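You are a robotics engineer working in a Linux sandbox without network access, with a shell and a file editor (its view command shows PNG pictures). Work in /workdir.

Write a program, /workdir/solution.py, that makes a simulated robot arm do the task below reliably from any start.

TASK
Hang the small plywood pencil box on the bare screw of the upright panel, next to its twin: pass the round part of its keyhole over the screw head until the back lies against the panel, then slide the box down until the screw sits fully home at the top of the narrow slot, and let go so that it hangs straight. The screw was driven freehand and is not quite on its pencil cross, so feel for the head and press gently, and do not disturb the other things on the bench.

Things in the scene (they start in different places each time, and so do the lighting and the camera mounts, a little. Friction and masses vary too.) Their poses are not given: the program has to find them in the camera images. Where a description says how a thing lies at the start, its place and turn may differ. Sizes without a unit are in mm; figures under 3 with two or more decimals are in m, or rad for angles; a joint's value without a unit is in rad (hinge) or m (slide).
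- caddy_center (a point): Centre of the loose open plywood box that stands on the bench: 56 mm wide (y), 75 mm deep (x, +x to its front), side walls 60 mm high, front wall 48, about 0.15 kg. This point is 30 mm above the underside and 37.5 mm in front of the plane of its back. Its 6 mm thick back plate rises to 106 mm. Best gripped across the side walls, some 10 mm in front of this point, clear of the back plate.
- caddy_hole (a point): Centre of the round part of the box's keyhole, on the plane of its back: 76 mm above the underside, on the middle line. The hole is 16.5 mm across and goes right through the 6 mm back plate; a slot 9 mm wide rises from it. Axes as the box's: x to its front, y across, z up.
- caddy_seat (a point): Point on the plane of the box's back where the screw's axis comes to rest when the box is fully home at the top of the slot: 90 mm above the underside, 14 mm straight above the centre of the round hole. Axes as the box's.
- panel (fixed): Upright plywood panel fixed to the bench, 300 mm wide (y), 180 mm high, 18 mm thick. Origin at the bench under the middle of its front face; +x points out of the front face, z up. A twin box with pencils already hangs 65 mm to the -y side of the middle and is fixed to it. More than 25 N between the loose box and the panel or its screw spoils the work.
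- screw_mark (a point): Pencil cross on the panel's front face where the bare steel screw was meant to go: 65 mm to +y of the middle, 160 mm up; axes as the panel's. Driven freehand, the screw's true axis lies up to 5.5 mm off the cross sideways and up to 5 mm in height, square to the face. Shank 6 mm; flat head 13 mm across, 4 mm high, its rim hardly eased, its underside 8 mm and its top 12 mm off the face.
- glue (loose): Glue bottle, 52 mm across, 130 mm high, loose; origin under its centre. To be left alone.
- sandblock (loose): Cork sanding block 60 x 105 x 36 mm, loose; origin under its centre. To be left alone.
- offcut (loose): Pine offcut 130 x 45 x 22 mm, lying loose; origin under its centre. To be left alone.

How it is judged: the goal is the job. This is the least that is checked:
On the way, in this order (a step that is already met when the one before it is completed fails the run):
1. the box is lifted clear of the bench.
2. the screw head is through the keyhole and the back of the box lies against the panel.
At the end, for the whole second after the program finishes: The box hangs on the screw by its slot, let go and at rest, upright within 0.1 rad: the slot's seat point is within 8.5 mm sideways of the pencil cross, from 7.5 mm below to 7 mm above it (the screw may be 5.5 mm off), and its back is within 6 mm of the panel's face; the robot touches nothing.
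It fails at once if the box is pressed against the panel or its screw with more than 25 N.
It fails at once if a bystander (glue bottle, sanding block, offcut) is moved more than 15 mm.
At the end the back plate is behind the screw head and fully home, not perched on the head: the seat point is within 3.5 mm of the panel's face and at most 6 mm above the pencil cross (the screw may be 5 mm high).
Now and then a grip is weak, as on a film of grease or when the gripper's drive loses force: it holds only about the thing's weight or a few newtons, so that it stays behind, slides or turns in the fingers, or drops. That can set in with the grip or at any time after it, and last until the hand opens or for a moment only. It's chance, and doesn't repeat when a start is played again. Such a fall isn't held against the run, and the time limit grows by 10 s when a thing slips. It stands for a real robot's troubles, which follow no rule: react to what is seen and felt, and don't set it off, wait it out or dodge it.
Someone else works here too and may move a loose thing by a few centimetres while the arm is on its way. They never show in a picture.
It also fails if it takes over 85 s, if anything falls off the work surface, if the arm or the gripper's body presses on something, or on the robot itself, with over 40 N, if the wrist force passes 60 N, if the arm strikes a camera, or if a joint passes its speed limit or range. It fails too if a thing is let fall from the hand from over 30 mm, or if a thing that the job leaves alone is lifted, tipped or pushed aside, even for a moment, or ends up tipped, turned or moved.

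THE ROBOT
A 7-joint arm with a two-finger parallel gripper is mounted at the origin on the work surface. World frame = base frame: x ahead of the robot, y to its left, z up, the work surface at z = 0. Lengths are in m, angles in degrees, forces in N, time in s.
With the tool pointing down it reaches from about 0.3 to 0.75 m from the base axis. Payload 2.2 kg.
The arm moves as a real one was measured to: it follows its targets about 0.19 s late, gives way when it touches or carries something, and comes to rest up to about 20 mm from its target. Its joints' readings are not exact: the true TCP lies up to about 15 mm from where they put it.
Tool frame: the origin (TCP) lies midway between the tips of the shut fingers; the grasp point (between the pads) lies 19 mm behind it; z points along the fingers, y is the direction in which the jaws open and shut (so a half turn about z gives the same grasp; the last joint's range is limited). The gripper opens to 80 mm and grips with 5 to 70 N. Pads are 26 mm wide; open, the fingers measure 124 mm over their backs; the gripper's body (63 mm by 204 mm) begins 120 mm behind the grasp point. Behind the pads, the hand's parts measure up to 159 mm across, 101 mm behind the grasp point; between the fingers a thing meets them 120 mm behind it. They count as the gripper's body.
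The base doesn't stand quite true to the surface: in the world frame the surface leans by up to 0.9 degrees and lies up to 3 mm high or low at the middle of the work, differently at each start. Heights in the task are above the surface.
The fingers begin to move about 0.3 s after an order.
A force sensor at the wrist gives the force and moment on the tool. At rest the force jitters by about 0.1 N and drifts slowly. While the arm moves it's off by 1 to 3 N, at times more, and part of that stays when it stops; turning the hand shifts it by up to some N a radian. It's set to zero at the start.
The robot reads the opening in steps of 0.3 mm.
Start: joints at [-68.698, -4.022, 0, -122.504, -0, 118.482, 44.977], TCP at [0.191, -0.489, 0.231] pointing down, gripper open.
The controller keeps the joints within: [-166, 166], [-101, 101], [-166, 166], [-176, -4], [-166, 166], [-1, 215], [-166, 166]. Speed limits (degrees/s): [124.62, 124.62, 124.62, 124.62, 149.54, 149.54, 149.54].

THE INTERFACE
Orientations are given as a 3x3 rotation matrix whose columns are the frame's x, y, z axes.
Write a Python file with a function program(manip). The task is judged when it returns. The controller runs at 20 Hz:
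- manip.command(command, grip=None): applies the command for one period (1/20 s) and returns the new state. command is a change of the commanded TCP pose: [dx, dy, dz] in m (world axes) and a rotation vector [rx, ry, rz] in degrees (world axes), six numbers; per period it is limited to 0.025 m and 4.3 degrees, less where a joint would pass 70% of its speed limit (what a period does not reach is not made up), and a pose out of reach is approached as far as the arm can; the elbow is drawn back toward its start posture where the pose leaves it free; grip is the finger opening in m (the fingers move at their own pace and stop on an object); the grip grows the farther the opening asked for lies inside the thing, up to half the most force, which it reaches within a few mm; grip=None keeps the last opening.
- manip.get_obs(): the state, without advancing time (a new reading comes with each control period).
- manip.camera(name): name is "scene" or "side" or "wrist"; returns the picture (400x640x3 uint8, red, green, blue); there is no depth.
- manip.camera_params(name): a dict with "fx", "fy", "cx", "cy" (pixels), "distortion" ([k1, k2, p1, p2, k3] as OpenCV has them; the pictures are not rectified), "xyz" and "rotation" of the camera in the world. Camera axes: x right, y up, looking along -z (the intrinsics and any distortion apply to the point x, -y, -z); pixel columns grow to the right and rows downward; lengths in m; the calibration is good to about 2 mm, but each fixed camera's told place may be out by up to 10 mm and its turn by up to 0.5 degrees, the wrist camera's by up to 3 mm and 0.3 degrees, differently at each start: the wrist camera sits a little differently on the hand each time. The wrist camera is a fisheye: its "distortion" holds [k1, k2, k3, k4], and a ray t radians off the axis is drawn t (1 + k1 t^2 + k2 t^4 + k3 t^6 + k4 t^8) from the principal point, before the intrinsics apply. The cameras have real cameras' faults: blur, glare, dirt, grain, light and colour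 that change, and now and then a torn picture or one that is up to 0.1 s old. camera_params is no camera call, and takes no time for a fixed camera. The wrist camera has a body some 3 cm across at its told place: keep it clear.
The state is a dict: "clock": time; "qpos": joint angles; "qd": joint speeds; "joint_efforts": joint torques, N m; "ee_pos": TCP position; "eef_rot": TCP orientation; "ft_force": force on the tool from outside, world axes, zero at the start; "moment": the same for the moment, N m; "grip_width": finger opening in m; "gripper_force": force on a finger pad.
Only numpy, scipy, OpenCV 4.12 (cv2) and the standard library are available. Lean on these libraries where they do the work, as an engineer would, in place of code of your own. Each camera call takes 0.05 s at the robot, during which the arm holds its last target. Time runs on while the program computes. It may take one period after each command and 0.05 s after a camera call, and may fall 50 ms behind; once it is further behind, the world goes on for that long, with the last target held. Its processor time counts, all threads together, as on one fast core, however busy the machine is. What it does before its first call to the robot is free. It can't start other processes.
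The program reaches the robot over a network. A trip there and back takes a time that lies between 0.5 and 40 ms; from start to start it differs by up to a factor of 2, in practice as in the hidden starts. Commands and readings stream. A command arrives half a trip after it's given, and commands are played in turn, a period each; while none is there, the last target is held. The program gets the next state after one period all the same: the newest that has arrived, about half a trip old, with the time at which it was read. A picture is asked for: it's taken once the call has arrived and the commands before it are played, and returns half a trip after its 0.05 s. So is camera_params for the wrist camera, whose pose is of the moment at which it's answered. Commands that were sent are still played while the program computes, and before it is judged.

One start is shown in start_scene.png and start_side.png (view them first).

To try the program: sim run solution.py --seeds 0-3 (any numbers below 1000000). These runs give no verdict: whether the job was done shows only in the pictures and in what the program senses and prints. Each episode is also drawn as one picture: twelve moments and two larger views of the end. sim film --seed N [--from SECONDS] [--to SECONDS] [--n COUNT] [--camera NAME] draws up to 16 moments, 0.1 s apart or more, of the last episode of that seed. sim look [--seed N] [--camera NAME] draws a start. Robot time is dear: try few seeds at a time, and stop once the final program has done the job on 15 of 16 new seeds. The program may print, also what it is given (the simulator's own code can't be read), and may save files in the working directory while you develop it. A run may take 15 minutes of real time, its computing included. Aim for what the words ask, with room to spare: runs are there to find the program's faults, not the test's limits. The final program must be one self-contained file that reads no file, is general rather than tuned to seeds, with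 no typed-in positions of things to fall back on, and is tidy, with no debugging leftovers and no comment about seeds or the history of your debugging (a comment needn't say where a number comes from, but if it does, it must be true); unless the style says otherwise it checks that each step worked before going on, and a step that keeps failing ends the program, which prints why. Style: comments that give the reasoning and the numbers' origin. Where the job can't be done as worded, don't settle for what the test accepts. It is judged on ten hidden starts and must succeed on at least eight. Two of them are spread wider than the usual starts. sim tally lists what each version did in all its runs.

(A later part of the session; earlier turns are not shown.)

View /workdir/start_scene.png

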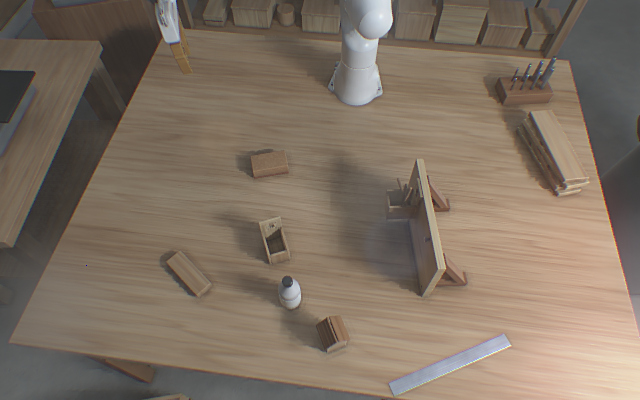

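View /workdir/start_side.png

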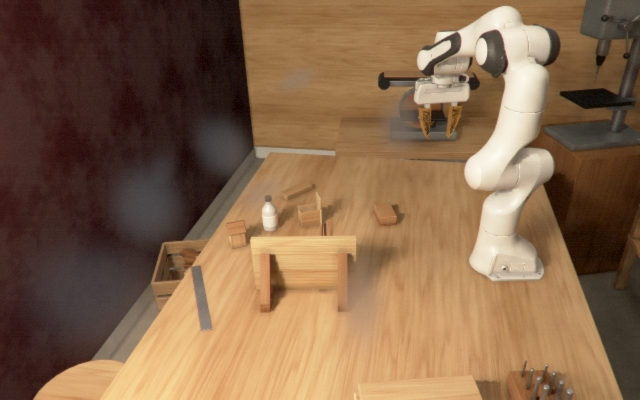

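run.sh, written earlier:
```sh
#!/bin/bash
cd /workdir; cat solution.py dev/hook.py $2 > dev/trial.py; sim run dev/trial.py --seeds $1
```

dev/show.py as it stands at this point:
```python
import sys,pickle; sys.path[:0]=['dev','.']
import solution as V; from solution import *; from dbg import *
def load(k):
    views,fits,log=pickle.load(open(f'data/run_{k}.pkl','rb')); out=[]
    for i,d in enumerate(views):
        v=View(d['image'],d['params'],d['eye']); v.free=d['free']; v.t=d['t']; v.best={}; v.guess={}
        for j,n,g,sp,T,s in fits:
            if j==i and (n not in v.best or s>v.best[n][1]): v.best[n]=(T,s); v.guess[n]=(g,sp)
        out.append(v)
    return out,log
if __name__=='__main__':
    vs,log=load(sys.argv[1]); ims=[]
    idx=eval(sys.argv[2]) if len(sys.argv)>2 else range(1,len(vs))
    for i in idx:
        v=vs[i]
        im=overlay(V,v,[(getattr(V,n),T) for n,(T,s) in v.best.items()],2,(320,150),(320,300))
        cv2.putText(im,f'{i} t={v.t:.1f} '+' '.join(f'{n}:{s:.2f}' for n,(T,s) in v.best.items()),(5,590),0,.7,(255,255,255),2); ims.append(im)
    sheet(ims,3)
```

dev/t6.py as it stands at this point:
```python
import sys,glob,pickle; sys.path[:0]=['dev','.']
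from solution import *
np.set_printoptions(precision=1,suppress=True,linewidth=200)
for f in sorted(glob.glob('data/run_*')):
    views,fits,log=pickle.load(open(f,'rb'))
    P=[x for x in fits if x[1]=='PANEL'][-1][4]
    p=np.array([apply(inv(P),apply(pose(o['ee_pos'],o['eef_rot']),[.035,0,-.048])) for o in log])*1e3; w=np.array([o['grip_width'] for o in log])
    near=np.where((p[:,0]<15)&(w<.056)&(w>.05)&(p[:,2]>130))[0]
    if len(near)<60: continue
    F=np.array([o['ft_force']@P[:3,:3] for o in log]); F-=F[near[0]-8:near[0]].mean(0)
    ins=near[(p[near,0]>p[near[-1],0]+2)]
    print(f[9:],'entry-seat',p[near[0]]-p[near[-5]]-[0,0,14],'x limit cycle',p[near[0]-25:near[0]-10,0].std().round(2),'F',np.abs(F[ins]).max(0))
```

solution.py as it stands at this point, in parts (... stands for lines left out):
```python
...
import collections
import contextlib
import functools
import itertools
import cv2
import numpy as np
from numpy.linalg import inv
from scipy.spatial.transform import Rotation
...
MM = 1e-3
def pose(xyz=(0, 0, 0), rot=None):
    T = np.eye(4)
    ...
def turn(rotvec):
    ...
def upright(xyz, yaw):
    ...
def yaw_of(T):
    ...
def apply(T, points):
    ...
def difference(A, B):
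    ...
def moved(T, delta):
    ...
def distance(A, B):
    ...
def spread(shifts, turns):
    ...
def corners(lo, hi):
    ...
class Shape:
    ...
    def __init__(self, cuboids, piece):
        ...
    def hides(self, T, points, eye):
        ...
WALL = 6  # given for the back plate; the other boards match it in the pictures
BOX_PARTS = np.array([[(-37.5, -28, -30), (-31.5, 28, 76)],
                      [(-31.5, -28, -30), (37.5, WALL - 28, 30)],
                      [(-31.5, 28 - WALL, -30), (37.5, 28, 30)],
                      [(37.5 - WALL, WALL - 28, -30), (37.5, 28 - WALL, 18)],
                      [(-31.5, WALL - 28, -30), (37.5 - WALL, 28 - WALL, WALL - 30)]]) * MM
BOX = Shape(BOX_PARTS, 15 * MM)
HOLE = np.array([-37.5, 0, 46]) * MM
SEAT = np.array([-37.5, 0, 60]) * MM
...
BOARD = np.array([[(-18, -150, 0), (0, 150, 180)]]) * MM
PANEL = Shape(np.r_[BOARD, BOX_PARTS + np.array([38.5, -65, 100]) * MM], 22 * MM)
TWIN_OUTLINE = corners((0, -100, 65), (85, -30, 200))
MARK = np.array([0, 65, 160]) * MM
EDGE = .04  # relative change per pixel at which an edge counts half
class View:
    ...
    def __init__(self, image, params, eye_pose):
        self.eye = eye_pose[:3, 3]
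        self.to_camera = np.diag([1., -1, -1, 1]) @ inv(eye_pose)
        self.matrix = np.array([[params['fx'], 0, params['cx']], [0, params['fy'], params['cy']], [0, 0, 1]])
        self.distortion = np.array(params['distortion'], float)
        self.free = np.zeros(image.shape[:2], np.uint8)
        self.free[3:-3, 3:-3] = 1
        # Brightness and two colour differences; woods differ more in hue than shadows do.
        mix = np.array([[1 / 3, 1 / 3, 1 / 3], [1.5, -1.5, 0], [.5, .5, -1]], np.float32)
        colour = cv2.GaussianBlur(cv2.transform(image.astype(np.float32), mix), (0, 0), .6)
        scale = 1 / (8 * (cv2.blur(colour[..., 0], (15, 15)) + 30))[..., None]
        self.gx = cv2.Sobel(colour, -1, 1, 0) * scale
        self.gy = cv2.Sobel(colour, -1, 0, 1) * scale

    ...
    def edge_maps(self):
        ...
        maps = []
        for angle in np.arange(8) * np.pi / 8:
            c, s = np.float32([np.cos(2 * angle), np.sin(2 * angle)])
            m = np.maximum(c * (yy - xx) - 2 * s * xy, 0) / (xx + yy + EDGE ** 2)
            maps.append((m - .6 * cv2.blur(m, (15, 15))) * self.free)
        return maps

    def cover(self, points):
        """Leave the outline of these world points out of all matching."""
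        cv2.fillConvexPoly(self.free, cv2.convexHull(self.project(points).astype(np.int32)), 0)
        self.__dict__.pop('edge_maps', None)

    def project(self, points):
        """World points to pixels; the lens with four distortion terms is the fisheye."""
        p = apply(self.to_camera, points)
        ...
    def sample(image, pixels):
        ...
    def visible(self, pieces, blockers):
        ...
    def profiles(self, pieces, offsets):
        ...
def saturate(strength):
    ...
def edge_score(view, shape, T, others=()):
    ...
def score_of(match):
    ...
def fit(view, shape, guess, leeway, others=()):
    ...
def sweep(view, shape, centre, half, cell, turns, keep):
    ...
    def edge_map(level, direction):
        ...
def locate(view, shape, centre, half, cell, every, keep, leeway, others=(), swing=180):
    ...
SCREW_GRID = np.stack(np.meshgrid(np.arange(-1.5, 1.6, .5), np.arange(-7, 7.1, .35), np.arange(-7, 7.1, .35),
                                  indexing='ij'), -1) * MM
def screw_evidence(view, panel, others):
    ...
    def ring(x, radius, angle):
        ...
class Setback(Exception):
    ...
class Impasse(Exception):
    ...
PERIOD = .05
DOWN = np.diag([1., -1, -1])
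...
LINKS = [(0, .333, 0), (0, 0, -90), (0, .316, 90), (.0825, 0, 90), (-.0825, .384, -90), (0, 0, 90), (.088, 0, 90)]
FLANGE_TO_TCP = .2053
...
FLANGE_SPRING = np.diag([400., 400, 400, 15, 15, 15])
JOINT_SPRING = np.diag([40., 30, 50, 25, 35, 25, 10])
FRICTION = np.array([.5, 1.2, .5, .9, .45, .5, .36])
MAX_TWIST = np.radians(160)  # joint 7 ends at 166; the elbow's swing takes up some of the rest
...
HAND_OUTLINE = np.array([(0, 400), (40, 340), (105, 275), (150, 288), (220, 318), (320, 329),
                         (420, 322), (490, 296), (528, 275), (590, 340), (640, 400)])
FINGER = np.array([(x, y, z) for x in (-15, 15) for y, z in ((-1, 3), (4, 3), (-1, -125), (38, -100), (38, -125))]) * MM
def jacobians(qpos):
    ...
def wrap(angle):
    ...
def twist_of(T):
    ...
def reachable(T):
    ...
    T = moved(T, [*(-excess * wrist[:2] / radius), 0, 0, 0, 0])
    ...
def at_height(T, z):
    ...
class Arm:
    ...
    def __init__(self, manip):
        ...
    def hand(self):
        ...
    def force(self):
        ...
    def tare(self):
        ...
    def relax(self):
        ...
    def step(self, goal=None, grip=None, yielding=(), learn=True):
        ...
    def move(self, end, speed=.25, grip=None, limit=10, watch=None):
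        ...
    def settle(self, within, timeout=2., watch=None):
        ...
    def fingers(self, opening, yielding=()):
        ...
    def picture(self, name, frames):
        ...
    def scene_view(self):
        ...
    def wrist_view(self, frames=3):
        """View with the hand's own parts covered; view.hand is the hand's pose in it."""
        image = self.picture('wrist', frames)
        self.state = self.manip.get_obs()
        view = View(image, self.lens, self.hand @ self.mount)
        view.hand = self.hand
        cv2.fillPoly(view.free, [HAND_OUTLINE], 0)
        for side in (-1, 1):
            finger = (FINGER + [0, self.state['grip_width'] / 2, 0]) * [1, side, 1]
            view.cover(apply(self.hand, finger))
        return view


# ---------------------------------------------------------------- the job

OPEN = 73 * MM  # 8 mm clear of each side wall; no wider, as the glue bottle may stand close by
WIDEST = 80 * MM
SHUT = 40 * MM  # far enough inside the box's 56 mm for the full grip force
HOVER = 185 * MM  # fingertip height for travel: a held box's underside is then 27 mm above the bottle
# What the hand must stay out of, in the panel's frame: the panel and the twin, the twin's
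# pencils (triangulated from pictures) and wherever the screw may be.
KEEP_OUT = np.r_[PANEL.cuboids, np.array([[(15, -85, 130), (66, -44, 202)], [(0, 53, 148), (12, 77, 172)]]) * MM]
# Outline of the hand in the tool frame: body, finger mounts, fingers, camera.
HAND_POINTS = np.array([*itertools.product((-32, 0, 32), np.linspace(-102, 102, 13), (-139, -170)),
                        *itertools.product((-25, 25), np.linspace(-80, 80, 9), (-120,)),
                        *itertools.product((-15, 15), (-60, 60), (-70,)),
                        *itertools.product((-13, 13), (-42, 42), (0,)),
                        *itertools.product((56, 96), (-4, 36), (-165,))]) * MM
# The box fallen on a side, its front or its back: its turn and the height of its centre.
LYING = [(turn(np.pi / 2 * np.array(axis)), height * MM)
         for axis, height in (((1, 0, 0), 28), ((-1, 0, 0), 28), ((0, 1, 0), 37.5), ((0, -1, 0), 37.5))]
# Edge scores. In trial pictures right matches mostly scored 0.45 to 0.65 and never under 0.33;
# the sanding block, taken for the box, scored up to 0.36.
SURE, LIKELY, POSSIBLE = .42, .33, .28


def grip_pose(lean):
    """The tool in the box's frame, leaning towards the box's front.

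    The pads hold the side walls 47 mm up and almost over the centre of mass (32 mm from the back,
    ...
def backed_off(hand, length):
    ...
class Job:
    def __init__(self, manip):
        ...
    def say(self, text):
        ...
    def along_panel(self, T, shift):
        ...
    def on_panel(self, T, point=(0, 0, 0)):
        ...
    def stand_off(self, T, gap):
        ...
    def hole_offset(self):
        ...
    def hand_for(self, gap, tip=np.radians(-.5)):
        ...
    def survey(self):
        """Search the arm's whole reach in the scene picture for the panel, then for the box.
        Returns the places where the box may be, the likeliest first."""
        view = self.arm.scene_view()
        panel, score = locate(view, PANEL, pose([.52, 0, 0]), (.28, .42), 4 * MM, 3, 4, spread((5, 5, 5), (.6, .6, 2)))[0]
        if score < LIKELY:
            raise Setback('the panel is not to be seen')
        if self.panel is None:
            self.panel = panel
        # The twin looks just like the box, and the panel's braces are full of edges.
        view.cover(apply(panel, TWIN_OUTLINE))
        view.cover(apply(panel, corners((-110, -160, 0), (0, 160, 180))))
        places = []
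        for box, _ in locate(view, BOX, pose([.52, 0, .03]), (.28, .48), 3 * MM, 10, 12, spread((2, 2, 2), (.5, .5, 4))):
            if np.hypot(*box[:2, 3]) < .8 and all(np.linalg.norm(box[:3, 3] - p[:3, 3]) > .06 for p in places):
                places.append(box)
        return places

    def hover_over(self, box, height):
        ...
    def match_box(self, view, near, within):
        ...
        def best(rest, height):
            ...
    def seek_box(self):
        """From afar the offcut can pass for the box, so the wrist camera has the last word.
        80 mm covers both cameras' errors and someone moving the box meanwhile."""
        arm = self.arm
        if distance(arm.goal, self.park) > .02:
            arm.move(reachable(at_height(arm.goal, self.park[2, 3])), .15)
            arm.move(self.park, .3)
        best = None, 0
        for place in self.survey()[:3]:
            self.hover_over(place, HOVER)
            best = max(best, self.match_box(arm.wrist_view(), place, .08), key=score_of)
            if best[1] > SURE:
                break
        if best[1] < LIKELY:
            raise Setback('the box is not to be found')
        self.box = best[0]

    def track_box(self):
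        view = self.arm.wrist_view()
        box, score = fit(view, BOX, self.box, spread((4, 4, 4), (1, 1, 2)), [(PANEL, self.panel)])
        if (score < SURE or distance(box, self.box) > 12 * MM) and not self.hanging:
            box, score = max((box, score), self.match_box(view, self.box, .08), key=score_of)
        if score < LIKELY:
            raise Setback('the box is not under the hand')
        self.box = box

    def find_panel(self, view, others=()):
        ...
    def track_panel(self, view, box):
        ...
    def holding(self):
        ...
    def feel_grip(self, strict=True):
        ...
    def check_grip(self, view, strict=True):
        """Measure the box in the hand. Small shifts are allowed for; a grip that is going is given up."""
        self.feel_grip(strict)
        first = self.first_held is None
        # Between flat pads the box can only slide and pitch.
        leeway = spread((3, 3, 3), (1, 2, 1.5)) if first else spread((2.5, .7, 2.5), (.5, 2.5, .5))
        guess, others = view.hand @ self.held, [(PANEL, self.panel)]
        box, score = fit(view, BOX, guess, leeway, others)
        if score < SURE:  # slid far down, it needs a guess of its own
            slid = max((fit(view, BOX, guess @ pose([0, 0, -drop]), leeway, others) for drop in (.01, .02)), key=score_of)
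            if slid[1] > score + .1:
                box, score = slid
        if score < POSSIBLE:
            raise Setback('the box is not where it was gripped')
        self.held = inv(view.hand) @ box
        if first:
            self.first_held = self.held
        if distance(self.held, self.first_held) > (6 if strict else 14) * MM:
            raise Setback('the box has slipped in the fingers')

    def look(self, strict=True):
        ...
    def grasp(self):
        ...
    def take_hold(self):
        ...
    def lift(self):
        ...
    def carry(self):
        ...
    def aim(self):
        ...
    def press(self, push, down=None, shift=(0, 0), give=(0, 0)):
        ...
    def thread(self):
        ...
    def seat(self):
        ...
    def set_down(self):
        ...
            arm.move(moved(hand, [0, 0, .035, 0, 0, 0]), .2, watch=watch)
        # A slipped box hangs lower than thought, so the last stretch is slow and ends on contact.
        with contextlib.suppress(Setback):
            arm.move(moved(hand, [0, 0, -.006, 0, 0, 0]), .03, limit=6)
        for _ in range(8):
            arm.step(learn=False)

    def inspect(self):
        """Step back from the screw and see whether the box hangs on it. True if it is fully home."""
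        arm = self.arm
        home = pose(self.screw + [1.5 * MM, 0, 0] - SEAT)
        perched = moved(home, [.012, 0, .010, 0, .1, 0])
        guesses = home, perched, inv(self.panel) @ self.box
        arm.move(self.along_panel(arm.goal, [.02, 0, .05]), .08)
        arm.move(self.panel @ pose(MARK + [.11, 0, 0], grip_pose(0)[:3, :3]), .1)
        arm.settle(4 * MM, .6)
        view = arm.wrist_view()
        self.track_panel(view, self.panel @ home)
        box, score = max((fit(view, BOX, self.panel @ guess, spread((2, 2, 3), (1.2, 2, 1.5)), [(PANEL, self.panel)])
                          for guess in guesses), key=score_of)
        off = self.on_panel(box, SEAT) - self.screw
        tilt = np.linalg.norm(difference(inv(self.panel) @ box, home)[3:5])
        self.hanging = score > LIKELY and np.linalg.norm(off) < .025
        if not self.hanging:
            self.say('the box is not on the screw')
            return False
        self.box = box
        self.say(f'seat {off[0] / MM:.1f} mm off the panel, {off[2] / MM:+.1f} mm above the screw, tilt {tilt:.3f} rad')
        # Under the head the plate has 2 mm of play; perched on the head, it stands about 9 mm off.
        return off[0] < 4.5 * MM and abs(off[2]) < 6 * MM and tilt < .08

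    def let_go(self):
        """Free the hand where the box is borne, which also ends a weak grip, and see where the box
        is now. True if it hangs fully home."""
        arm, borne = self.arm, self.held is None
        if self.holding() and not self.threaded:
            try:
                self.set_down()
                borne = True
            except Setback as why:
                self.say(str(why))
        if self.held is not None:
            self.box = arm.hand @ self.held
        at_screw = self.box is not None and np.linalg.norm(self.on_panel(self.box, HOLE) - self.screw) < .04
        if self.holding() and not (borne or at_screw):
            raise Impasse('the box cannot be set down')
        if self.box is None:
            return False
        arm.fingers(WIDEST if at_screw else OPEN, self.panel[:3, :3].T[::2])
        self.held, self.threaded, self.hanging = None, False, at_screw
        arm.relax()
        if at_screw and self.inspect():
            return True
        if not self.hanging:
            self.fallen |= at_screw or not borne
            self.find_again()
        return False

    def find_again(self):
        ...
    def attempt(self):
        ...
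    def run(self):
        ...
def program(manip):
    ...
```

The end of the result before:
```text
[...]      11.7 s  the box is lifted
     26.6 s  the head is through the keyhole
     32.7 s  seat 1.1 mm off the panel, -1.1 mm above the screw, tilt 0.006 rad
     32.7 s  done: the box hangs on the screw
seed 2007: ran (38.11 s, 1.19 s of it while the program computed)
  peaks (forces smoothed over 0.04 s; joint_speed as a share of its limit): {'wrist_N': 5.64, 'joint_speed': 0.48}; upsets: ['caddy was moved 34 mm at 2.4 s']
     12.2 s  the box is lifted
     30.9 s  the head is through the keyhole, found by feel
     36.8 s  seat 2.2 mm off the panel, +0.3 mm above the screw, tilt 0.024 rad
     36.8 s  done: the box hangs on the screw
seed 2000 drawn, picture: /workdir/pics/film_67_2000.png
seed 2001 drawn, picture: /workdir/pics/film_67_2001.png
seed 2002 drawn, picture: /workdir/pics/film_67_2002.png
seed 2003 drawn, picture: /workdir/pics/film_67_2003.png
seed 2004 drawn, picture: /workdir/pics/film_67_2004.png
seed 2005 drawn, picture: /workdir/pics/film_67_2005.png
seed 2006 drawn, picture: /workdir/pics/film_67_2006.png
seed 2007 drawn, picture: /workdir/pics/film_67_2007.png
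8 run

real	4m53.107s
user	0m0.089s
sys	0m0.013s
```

```bash
cd /workdir; cp dev/hook.py dev/hook0.py; cat > dev/stop.py <<'E'

_say=Job.say
def say(self,t):
    _say(self,t)
    if 'not where it was gripped' in t: raise Impasse('dev stop')
Job.say=say
E
for s in 2004 2001 2007; do dev/run.sh $s dev/stop.py > l$s.txt & done; wait; cat l2004.txt l2001.txt l2007.txt | cut -c1-200
```

```text
seed 2004: ran (19.2 s, 0.64 s of it while the program computed)
  peaks (forces smoothed over 0.04 s; joint_speed as a share of its limit): {'wrist_N': 2.43, 'joint_speed': 0.34}; upsets: ['caddy was moved 35 mm at 2.5 s']
  printed:
    key 2143985
     11.6 s  the box is lifted
     17.9 s  the box is not where it was gripped
     17.9 s  stopped: dev stop
seed 2004 drawn, picture: /workdir/pics/film_70_2004.png
1 run
seed 2001: ran (47.43 s, 0.92 s of it while the program computed)
  peaks (forces smoothed over 0.04 s; joint_speed as a share of its limit): {'wrist_N': 4.46, 'joint_speed': 0.48}
  printed:
    key 2180470
      9.4 s  the grip has lost its force
     21.1 s  the box is lifted
     39.6 s  the head is through the keyhole, found by feel
     46.1 s  seat -0.4 mm off the panel, -0.4 mm above the screw, tilt 0.019 rad
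     46.1 s  done: the box hangs on the screw
seed 2001 drawn, picture: /workdir/pics/film_68_2001.png
1 run
seed 2007: ran (47.74 s, 1.45 s of it while the program computed)
  peaks (forces smoothed over 0.04 s; joint_speed as a share of its limit): {'wrist_N': 5.29, 'joint_speed': 0.48}; upsets: ['caddy was moved 34 mm at 2.3 s']
  printed:
    key 2159472
     11.1 s  the grip has lost its force
     22.4 s  the box is lifted
     40.1 s  the head is through the keyhole
     46.4 s  seat -0.4 mm off the panel, -0.7 mm above the screw, tilt 0.023 rad
     46.4 s  done: the box hangs on the screw
seed 2007 drawn, picture: /workdir/pics/film_69_2007.png
1 run
```

```bash
cd /workdir; sed -i "s/v=View(d\['image'\],d\['params'\],d\['eye'\]);/v=View(d['image'],d['params'],d['eye']); v.image=d['image'];/" dev/show.py; python3 - <<'E'
import sys; sys.path[:0]=['dev','.']
from show import *
np.set_printoptions(precision=1,suppress=True,linewidth=200)
ims=[]
for k,idx in ((2143985,(-3,-2,-1)),(2180470,(-6,-5,-4)),(2159472,(-5,-4,-3))):
    vs,log=load(k)
    for i in idx:
        v=vs[i]; im=overlay(V,v,[(getattr(V,n),T) for n,(T,s) in v.best.items()],2,(300,160),(320,300)); cv2.putText(im,f'{k} t={v.t:.1f} '+' '.join(f'{n}:{s:.2f}' for n,(T,s) in v.best.items()),(5,590),0,.7,(255,255,255),2); ims.append(im)
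    for v in vs[-8:]:
        if len(v.best)==2: print(k,round(v.t,1),apply(inv(v.best['PANEL'][0])@v.best['BOX'][0],HOLE)*1e3, apply(v.best['PANEL'][0],MARK)*1e3, apply(v.to_camera@v.best['BOX'][0],HOLE)*1e3)
sheet(ims,3)
E
```

View /workdir/m.png

```text
2143985 14.7 [120.3  66.9 231.6] [640.3 171.  163.6] [-18.4   2.8 143.1]
2143985 17.7 [ 59.5  68.8 161.8] [638. 171. 163.] [-18.4   2.9 143.1]
2180470 27.4 [107.7  65.  237.4] [622.6 227.8 158.6] [-18.4   5.4 143.3]
2180470 30.3 [ 58.5  69.8 163.4] [620.  227.1 155.9] [-18.4   5.5 143.6]
2180470 32.4 [ 48.   62.8 157.1] [619.8 230.3 157.6] [-18.3   5.5 142.6]
2180470 34.2 [ 20.1  64.1 146.8] [620.8 229.6 159. ] [-18.2   1.8 152.5]
2180470 37.6 [ 11.6  64.7 155.9] [620.8 230.5 160. ] [-18.1   5.8 142.9]
2180470 39.5 [  0.   64.7 158.6] [621.1 230.6 159.9] [-18.    5.8 142.9]
2180470 45.9 [ -0.2  66.4 144.3] [621.6 228.4 158.4] [-15.1 -81.5 189.1]
2159472 28.5 [108.8  48.4 231.2] [569.3  76.7 163.3] [-15.    4.4 141.1]
2159472 31.5 [ 60.6  69.4 163.4] [565.9  78.  161.2] [-14.9   4.3 140.7]
2159472 33.5 [ 47.9  59.7 158.3] [567.6  81.5 163.2] [-14.9   4.3 141.6]
2159472 35.3 [ 20.3  63.2 160.4] [567.8  79.2 163.8] [-14.9   4.4 142. ]
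2159472 40.0 [  0.6  62.3 158.7] [568.5  80.6 165.9] [-15.1   5.  142.6]
2159472 46.1 [ -0.2  62.9 146.4] [568.8  78.5 164.3] [-18.5 -81.  185.6]
```

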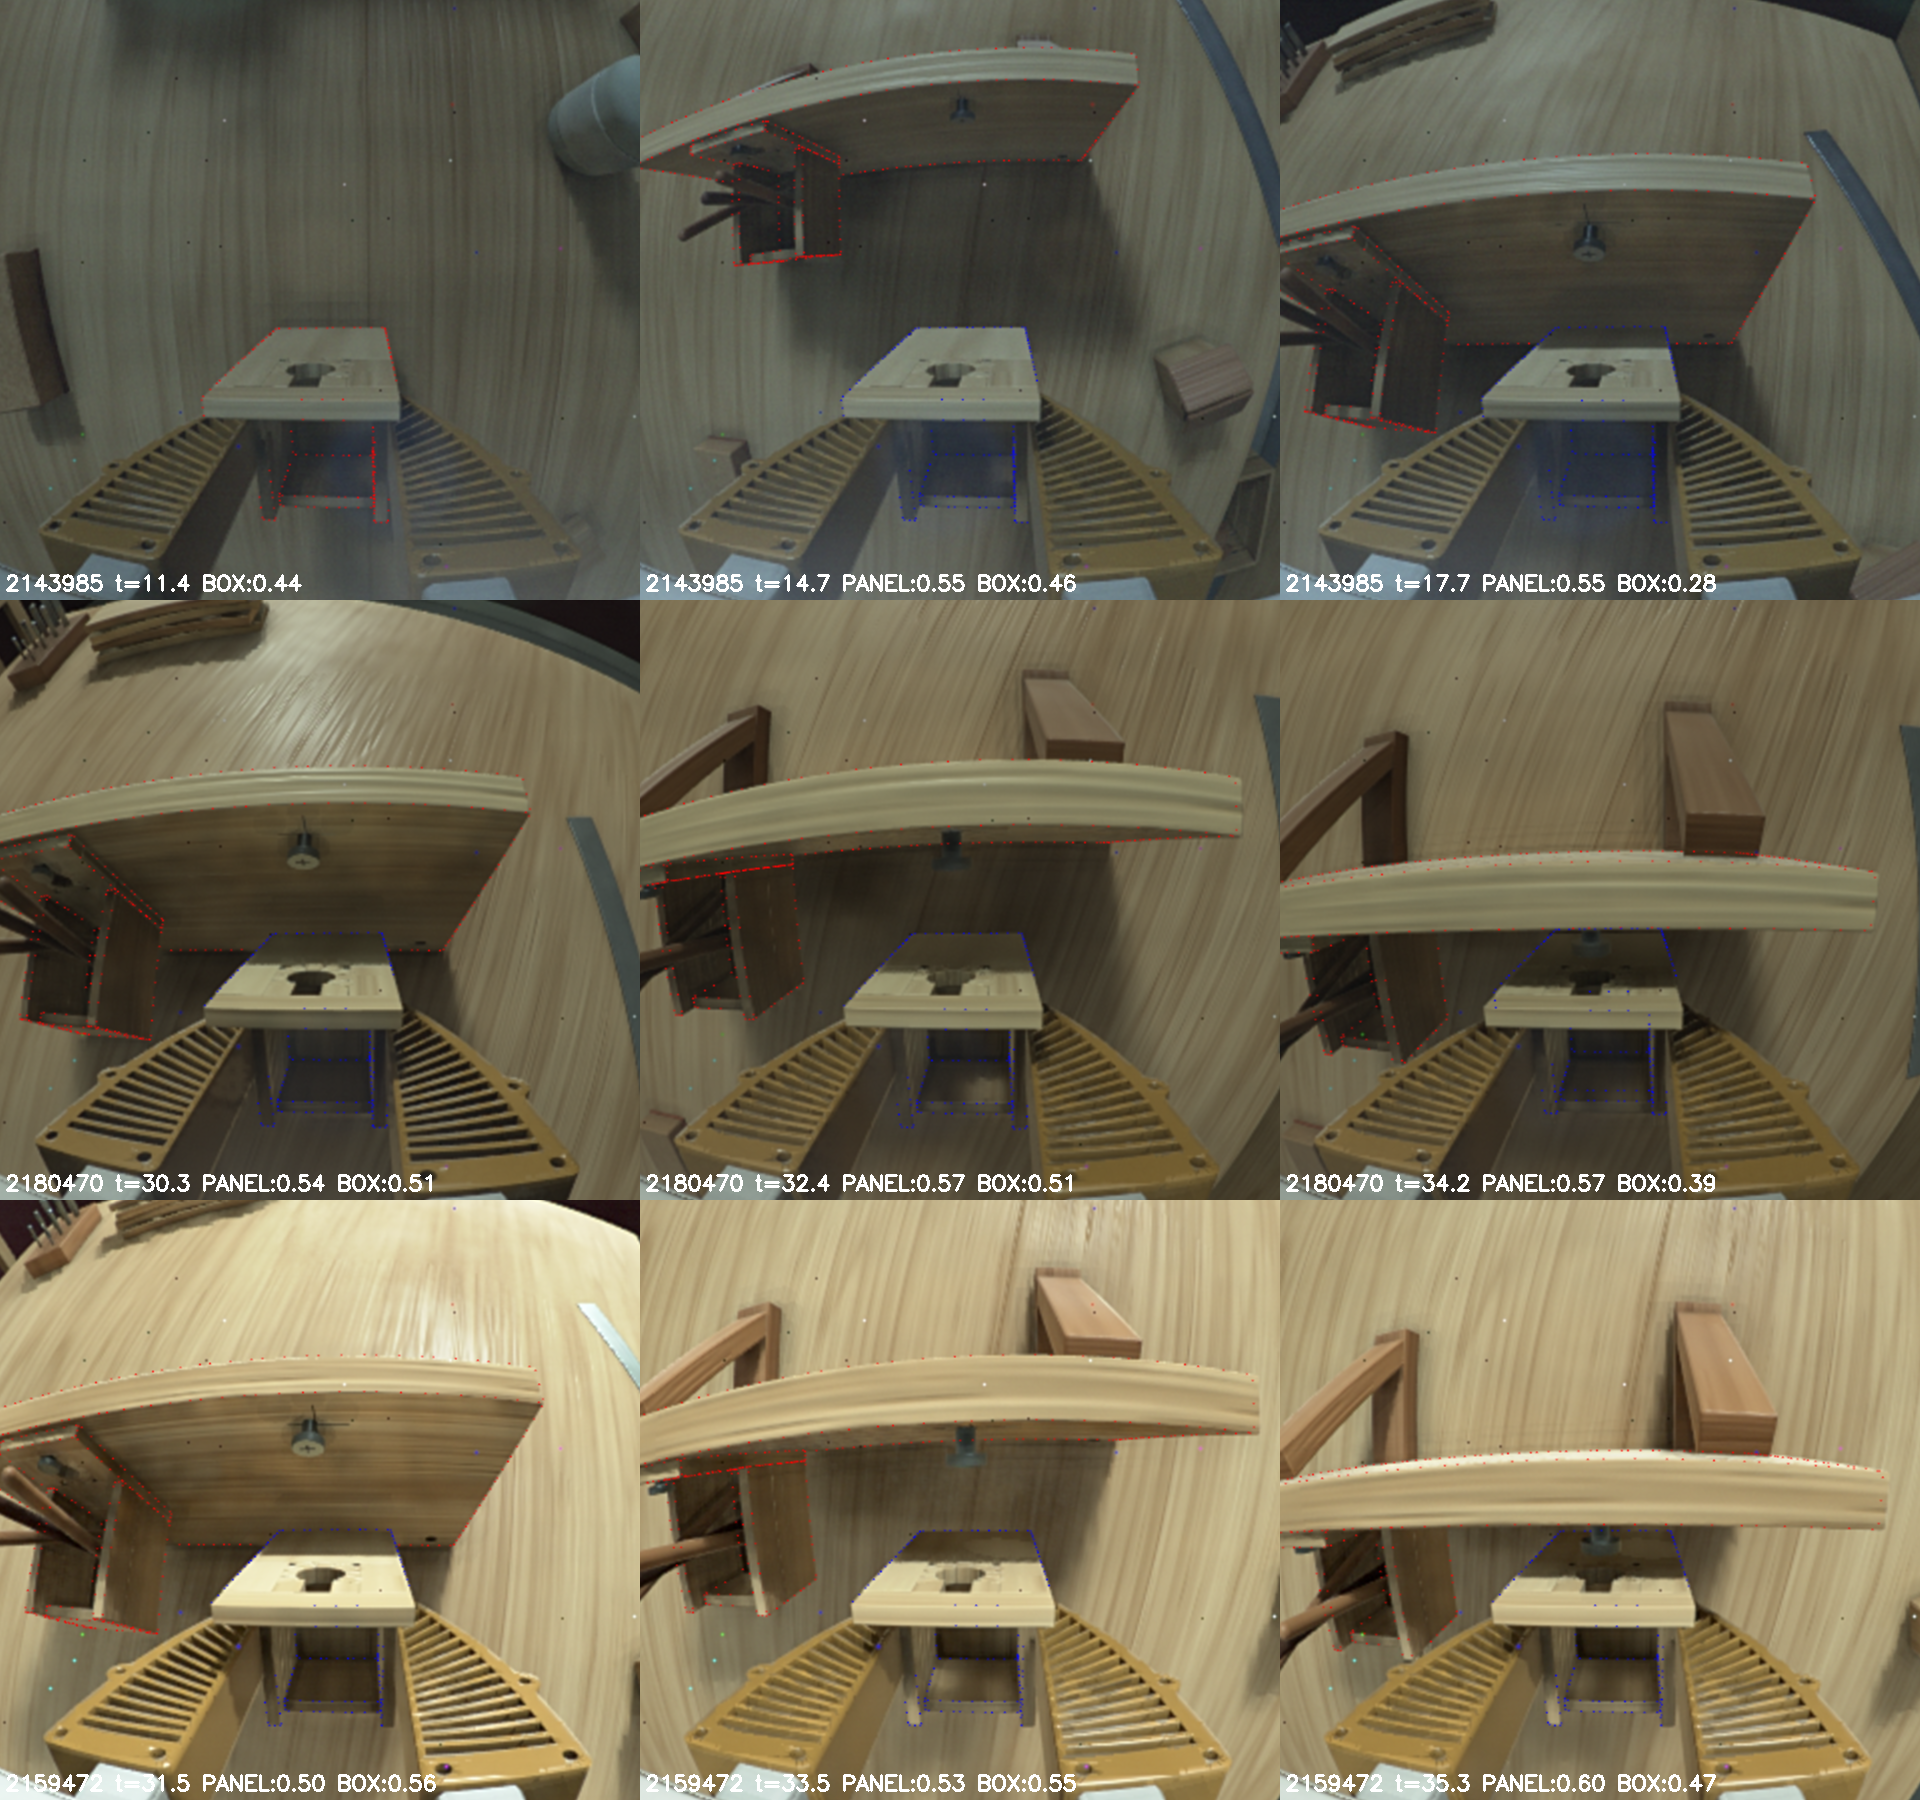

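```bash
cd /workdir; cp solution.py dev/old.py; python3 - <<'E'
s=open('solution.py').read()
def rep(a,b):
    global s
    assert s.count(a)==1,(a,s.count(a)); s=s.replace(a,b)
rep('''        scale = 1 / (8 * (cv2.blur(colour[..., 0], (15, 15)) + 30))[..., None]
''','''        local = cv2.blur(colour[..., 0], (15, 15))
        floor = .2 * local[50:280, 160:480].mean() + 1  # keeps deep shadows from blowing up their noise
        scale = 1 / (8 * (local + floor))[..., None]
''')
rep('''    def cover(self, points):
        """Leave the outline of these world points out of all matching."""
        cv2.fillConvexPoly(self.free, cv2.convexHull(self.project(points).astype(np.int32)), 0)''','''    def cover(self, points, covered=True):
        """Leave the outline of these world points out of all matching, or take it in again."""
        cv2.fillConvexPoly(self.free, cv2.convexHull(self.project(points).astype(np.int32)), int(not covered))''')
rep('''        box, score = fit(view, BOX, guess, leeway, others)
''','''        if self.lean < np.radians(20):  # then the back plate's top, with the clearest edges, is in front of the fingers
            view.cover(apply(guess, corners((-41, -31, 40), (-28, 31, 79))), False)
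        box, score = fit(view, BOX, guess, leeway, others)
''')
open('solution.py','w').write(s)
E
cat > dev/t9.py <<'E'
import sys,glob,pickle; sys.path[:0]=['dev','.']
from show import *
import old
np.set_printoptions(precision=2,suppress=True,linewidth=220)
C=lambda v: inv(np.diag([1,-1,-1,1])@v.to_camera)
for f in sorted(glob.glob('data/run_*')):
    vs,log=load(f[9:-4]); P=vs[0].best['PANEL'][0]; t=np.array([o['clock'] for o in log]); w=np.array([o['grip_width'] for o in log])
    out=[];held=None;far=[]
    for v in vs[1:]:
        if 'PANEL' in v.best: P=v.best['PANEL'][0]; far.append(edge_score(v,PANEL,P))
        if 'BOX' not in v.best or not .05<w[min(np.searchsorted(t,v.t),len(w)-1)]<.056:
            if held is not None and len(out)>2: break
            held=None; continue
        g=v.best['BOX'][0] if held is None else C(v)@held
        v.cover(apply(g, corners((-41, -31, 40), (-28, 31, 79))), False)
        box,s=fit(v,BOX,g,spread((2.5,.7,2.5),(.5,2.5,.5)),[(PANEL,P)])
        s2=max(fit(v,BOX,g@pose([0,0,-d]),spread((2.5,.7,2.5),(.5,2.5,.5)),[(PANEL,P)])[1] for d in (.01,.02))
        h=inv(C(v))@box
        if held is None: h0=h
        held=h; out.append(f'{(apply(held,HOLE)-apply(h0,HOLE))[2]*1e3:+.1f}/{s:.2f}'+('!' if s2>s+.1 else ''))
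    print(f[9:-4],'sc %.2f hov %.2f>%.2f pan %.2f last %.2f |'%(edge_score(vs[0],BOX,vs[0].best['BOX'][0]),vs[1].best['BOX'][1],edge_score(vs[1],BOX,vs[1].best['BOX'][0]),min(far+[1]),edge_score(vs[-1],BOX,vs[-1].best['BOX'][0]) if 'BOX' in vs[-1].best else 0),*out)
E
python3 dev/t9.py
```

```text
2112030 sc 0.46 hov 0.53>0.53 pan 0.50 last 0.58 | +0.0/0.57 -0.1/0.60 +0.1/0.58 +0.2/0.51 -0.2/0.57 -0.6/0.53 -1.0/0.58
2123560 sc 0.40 hov 0.58>0.59 pan 0.49 last 0.54 | +0.0/0.60 -0.1/0.61 -0.3/0.52 +0.1/0.51 -0.2/0.60 -0.3/0.61 -0.4/0.60
2136143 sc 0.47 hov 0.58>0.59 pan 0.54 last 0.59 | +0.0/0.56 +0.3/0.56 -0.0/0.62 -0.2/0.64 -0.0/0.64 -0.1/0.59 +0.1/0.59 +0.4/0.57 +0.6/0.55
2143985 sc 0.52 hov 0.50>0.53 pan 0.55 last 0.35 | +0.0/0.50 +0.2/0.50 +0.6/0.50 +0.8/0.36
2146811 sc 0.47 hov 0.56>0.57 pan 0.51 last 0.49 | +0.0/0.61 +0.2/0.59 +0.2/0.56 +0.6/0.57 +0.3/0.66 -0.7/0.64 -0.7/0.61
2157325 sc 0.54 hov 0.59>0.59 pan 0.46 last 0.59 | +0.0/0.59 +0.1/0.61 -0.1/0.59 +0.2/0.55 +0.2/0.61 -0.3/0.60 -0.0/0.61
2159472 sc 0.45 hov 0.48>0.48 pan 0.49 last 0.59 | +0.0/0.53 -0.0/0.55 +0.6/0.60 +0.8/0.60 +0.2/0.56 +0.2/0.50 +0.4/0.56
2165523 sc 0.49 hov 0.54>0.54 pan 0.46 last 0.46 | +0.0/0.58 +0.0/0.61 +0.0/0.62 +0.2/0.62 +0.1/0.57 -0.1/0.61
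2171008 sc 0.50 hov 0.48>0.50 pan 0.55 last 0.51 | +0.0/0.55 +0.0/0.56 +0.3/0.60 +0.2/0.61 +0.2/0.60 -0.4/0.61 +0.1/0.61 +0.3/0.63 -1.0/0.62
2177432 sc 0.46 hov 0.57>0.58 pan 0.00 last 0.25 | +0.0/0.60 +0.1/0.61
2178595 sc 0.58 hov 0.48>0.50 pan 0.51 last 0.56 | +0.0/0.48 +0.2/0.50 +0.2/0.56 +0.7/0.42
2180441 sc 0.46 hov 0.56>0.56 pan 0.55 last 0.57 | +0.0/0.60 -0.0/0.64 +0.4/0.61
2180470 sc 0.47 hov 0.47>0.49 pan 0.52 last 0.51 | +0.0/0.50 +0.0/0.52 -0.4/0.65 -0.7/0.58 -0.0/0.56 -0.8/0.44 -0.7/0.50 -0.5/0.55
2181881 sc 0.52 hov 0.53>0.53 pan 0.49 last 0.61 | +0.0/0.56 -0.1/0.55 +0.1/0.60 +0.3/0.62 +0.3/0.59 -0.0/0.57 +0.0/0.62
2182490 sc 0.52 hov 0.56>0.55 pan 0.49 last 0.57 | +0.0/0.63 +0.0/0.66 +0.3/0.58 +0.2/0.58 +0.2/0.57 -0.2/0.53 -0.5/0.52 -0.6/0.56 -0.4/0.57
2183530 sc 0.48 hov 0.58>0.58 pan 0.56 last 0.53 | +0.0/0.58 +0.4/0.60
2185100 sc 0.54 hov 0.24>0.24 pan 0.43 last 0.58 | +0.0/0.55 +0.0/0.57 +0.1/0.56 +0.2/0.57 +0.5/0.56 +0.2/0.61 -0.1/0.56 +0.1/0.66
2185317 sc 0.58 hov 0.55>0.56 pan 0.48 last 0.53 | +0.0/0.59 +0.0/0.59 -0.0/0.54 +0.1/0.53 +0.2/0.50 +0.2/0.40 +0.1/0.44 +0.5/0.52 -0.6/0.52
2186167 sc 0.49 hov 0.53>0.53 pan 0.54 last 0.50 | +0.0/0.59 +0.2/0.58 +0.7/0.64 +0.8/0.64 +0.9/0.58 +0.6/0.59 +0.6/0.60 +0.3/0.59
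2197833 sc 0.54 hov 0.58>0.59 pan 0.61 last 0.51 | +0.0/0.62 -0.1/0.60 +0.3/0.58 +0.3/0.56 +0.5/0.57 +0.5/0.58
2201213 sc 0.52 hov 0.58>0.58 pan 0.44 last 0.59 | +0.0/0.61 -0.6/0.59 -0.7/0.58 -0.5/0.60 -0.6/0.62 -0.2/0.56 -0.6/0.60 -0.2/0.60
2201802 sc 0.52 hov 0.54>0.55 pan 0.43 last 0.62 | +0.0/0.63 -0.7/0.28! +0.0/0.63 +0.0/0.64 -0.4/0.57 +0.1/0.60 -0.3/0.60 -0.5/0.54
2205003 sc 0.49 hov 0.58>0.59 pan 0.37 last 0.61 | +0.0/0.62 +0.1/0.65 +0.4/0.58 +0.7/0.60 +0.7/0.60 +0.4/0.54 +0.2/0.63 +0.4/0.64
2211080 sc 0.48 hov 0.54>0.55 pan 0.48 last 0.54 | +0.0/0.56 +0.2/0.57 +0.0/0.57 +0.2/0.59 +0.6/0.56 +0.6/0.59 +0.7/0.56 +0.4/0.55 +0.6/0.59
2213687 sc 0.52 hov 0.53>0.54 pan 0.49 last 0.56 | +0.0/0.56 -0.0/0.58 +0.1/0.63 +0.2/0.67 -0.0/0.55 +0.1/0.57 -0.1/0.61
2218342 sc 0.55 hov 0.48>0.49 pan 0.59 last 0.58 | +0.0/0.58 +0.2/0.59 +0.1/0.57 +0.2/0.54 +0.5/0.57 +0.4/0.55 +0.4/0.53 +0.1/0.55 -0.7/0.57
2228301 sc 0.49 hov 0.55>0.56 pan 1.00 last 0.63 | +0.0/0.53 -0.1/0.56 +0.0/0.54
```

```bash
cd /workdir; python3 - <<'E'
s=open('solution.py').read()
def rep(a,b):
    global s
    assert s.count(a)==1,(a,s.count(a)); s=s.replace(a,b)
rep('''# Edge scores. In trial pictures right matches mostly scored 0.45 to 0.65 and never under 0.33;
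# the sanding block, taken for the box, scored up to 0.36.
SURE, LIKELY, POSSIBLE = .42, .33, .28''','''# Edge scores. In trial pictures right matches mostly scored 0.45 to 0.65, in dim light through a
# smudged lens 0.36; the sanding block, taken for the box, scored up to 0.36. POSSIBLE is enough
# where a thing is only being confirmed in the place it is known to be.
SURE, LIKELY, POSSIBLE = .42, .33, .22''')
rep('''        if score < LIKELY:
            raise Setback('the box is not under the hand')''','''        if score < (POSSIBLE if distance(box, self.box) < 6 * MM else LIKELY):
            raise Setback('the box is not under the hand')''')
rep("            raise Setback('the box is not to be found')","            raise (Impasse if self.fallen else Setback)('the box is not to be found')")
rep("    def inspect(self):","    def inspect(self, expected):")
rep("self.hanging = score > LIKELY and","self.hanging = score > (POSSIBLE if expected else LIKELY) and")
rep("        arm, borne = self.arm, self.held is None\n","        arm, borne, threaded = self.arm, self.held is None, self.threaded\n")
rep("if self.holding() and not self.threaded:","if self.holding() and not threaded:")
rep("self.inspect():","self.inspect(expected=threaded):")
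open('solution.py','w').write(s)
E
(time sim run solution.py --seeds 2004) 2>&1 | cut -c1-200
```

```text
seed 2004: ran (34.49 s, 1.08 s of it while the program computed)
  peaks (forces smoothed over 0.04 s; joint_speed as a share of its limit): {'wrist_N': 4.88, 'joint_speed': 0.34}; upsets: ['caddy was moved 35 mm at 2.8 s']
  printed:
     12.1 s  the box is lifted
     27.1 s  the head is through the keyhole
     33.2 s  seat 1.8 mm off the panel, -0.9 mm above the screw, tilt 0.016 rad
     33.2 s  done: the box hangs on the screw
seed 2004 drawn, picture: /workdir/pics/film_71_2004.png
1 run

real	1m42.282s
user	0m0.091s
sys	0m0.030s
```

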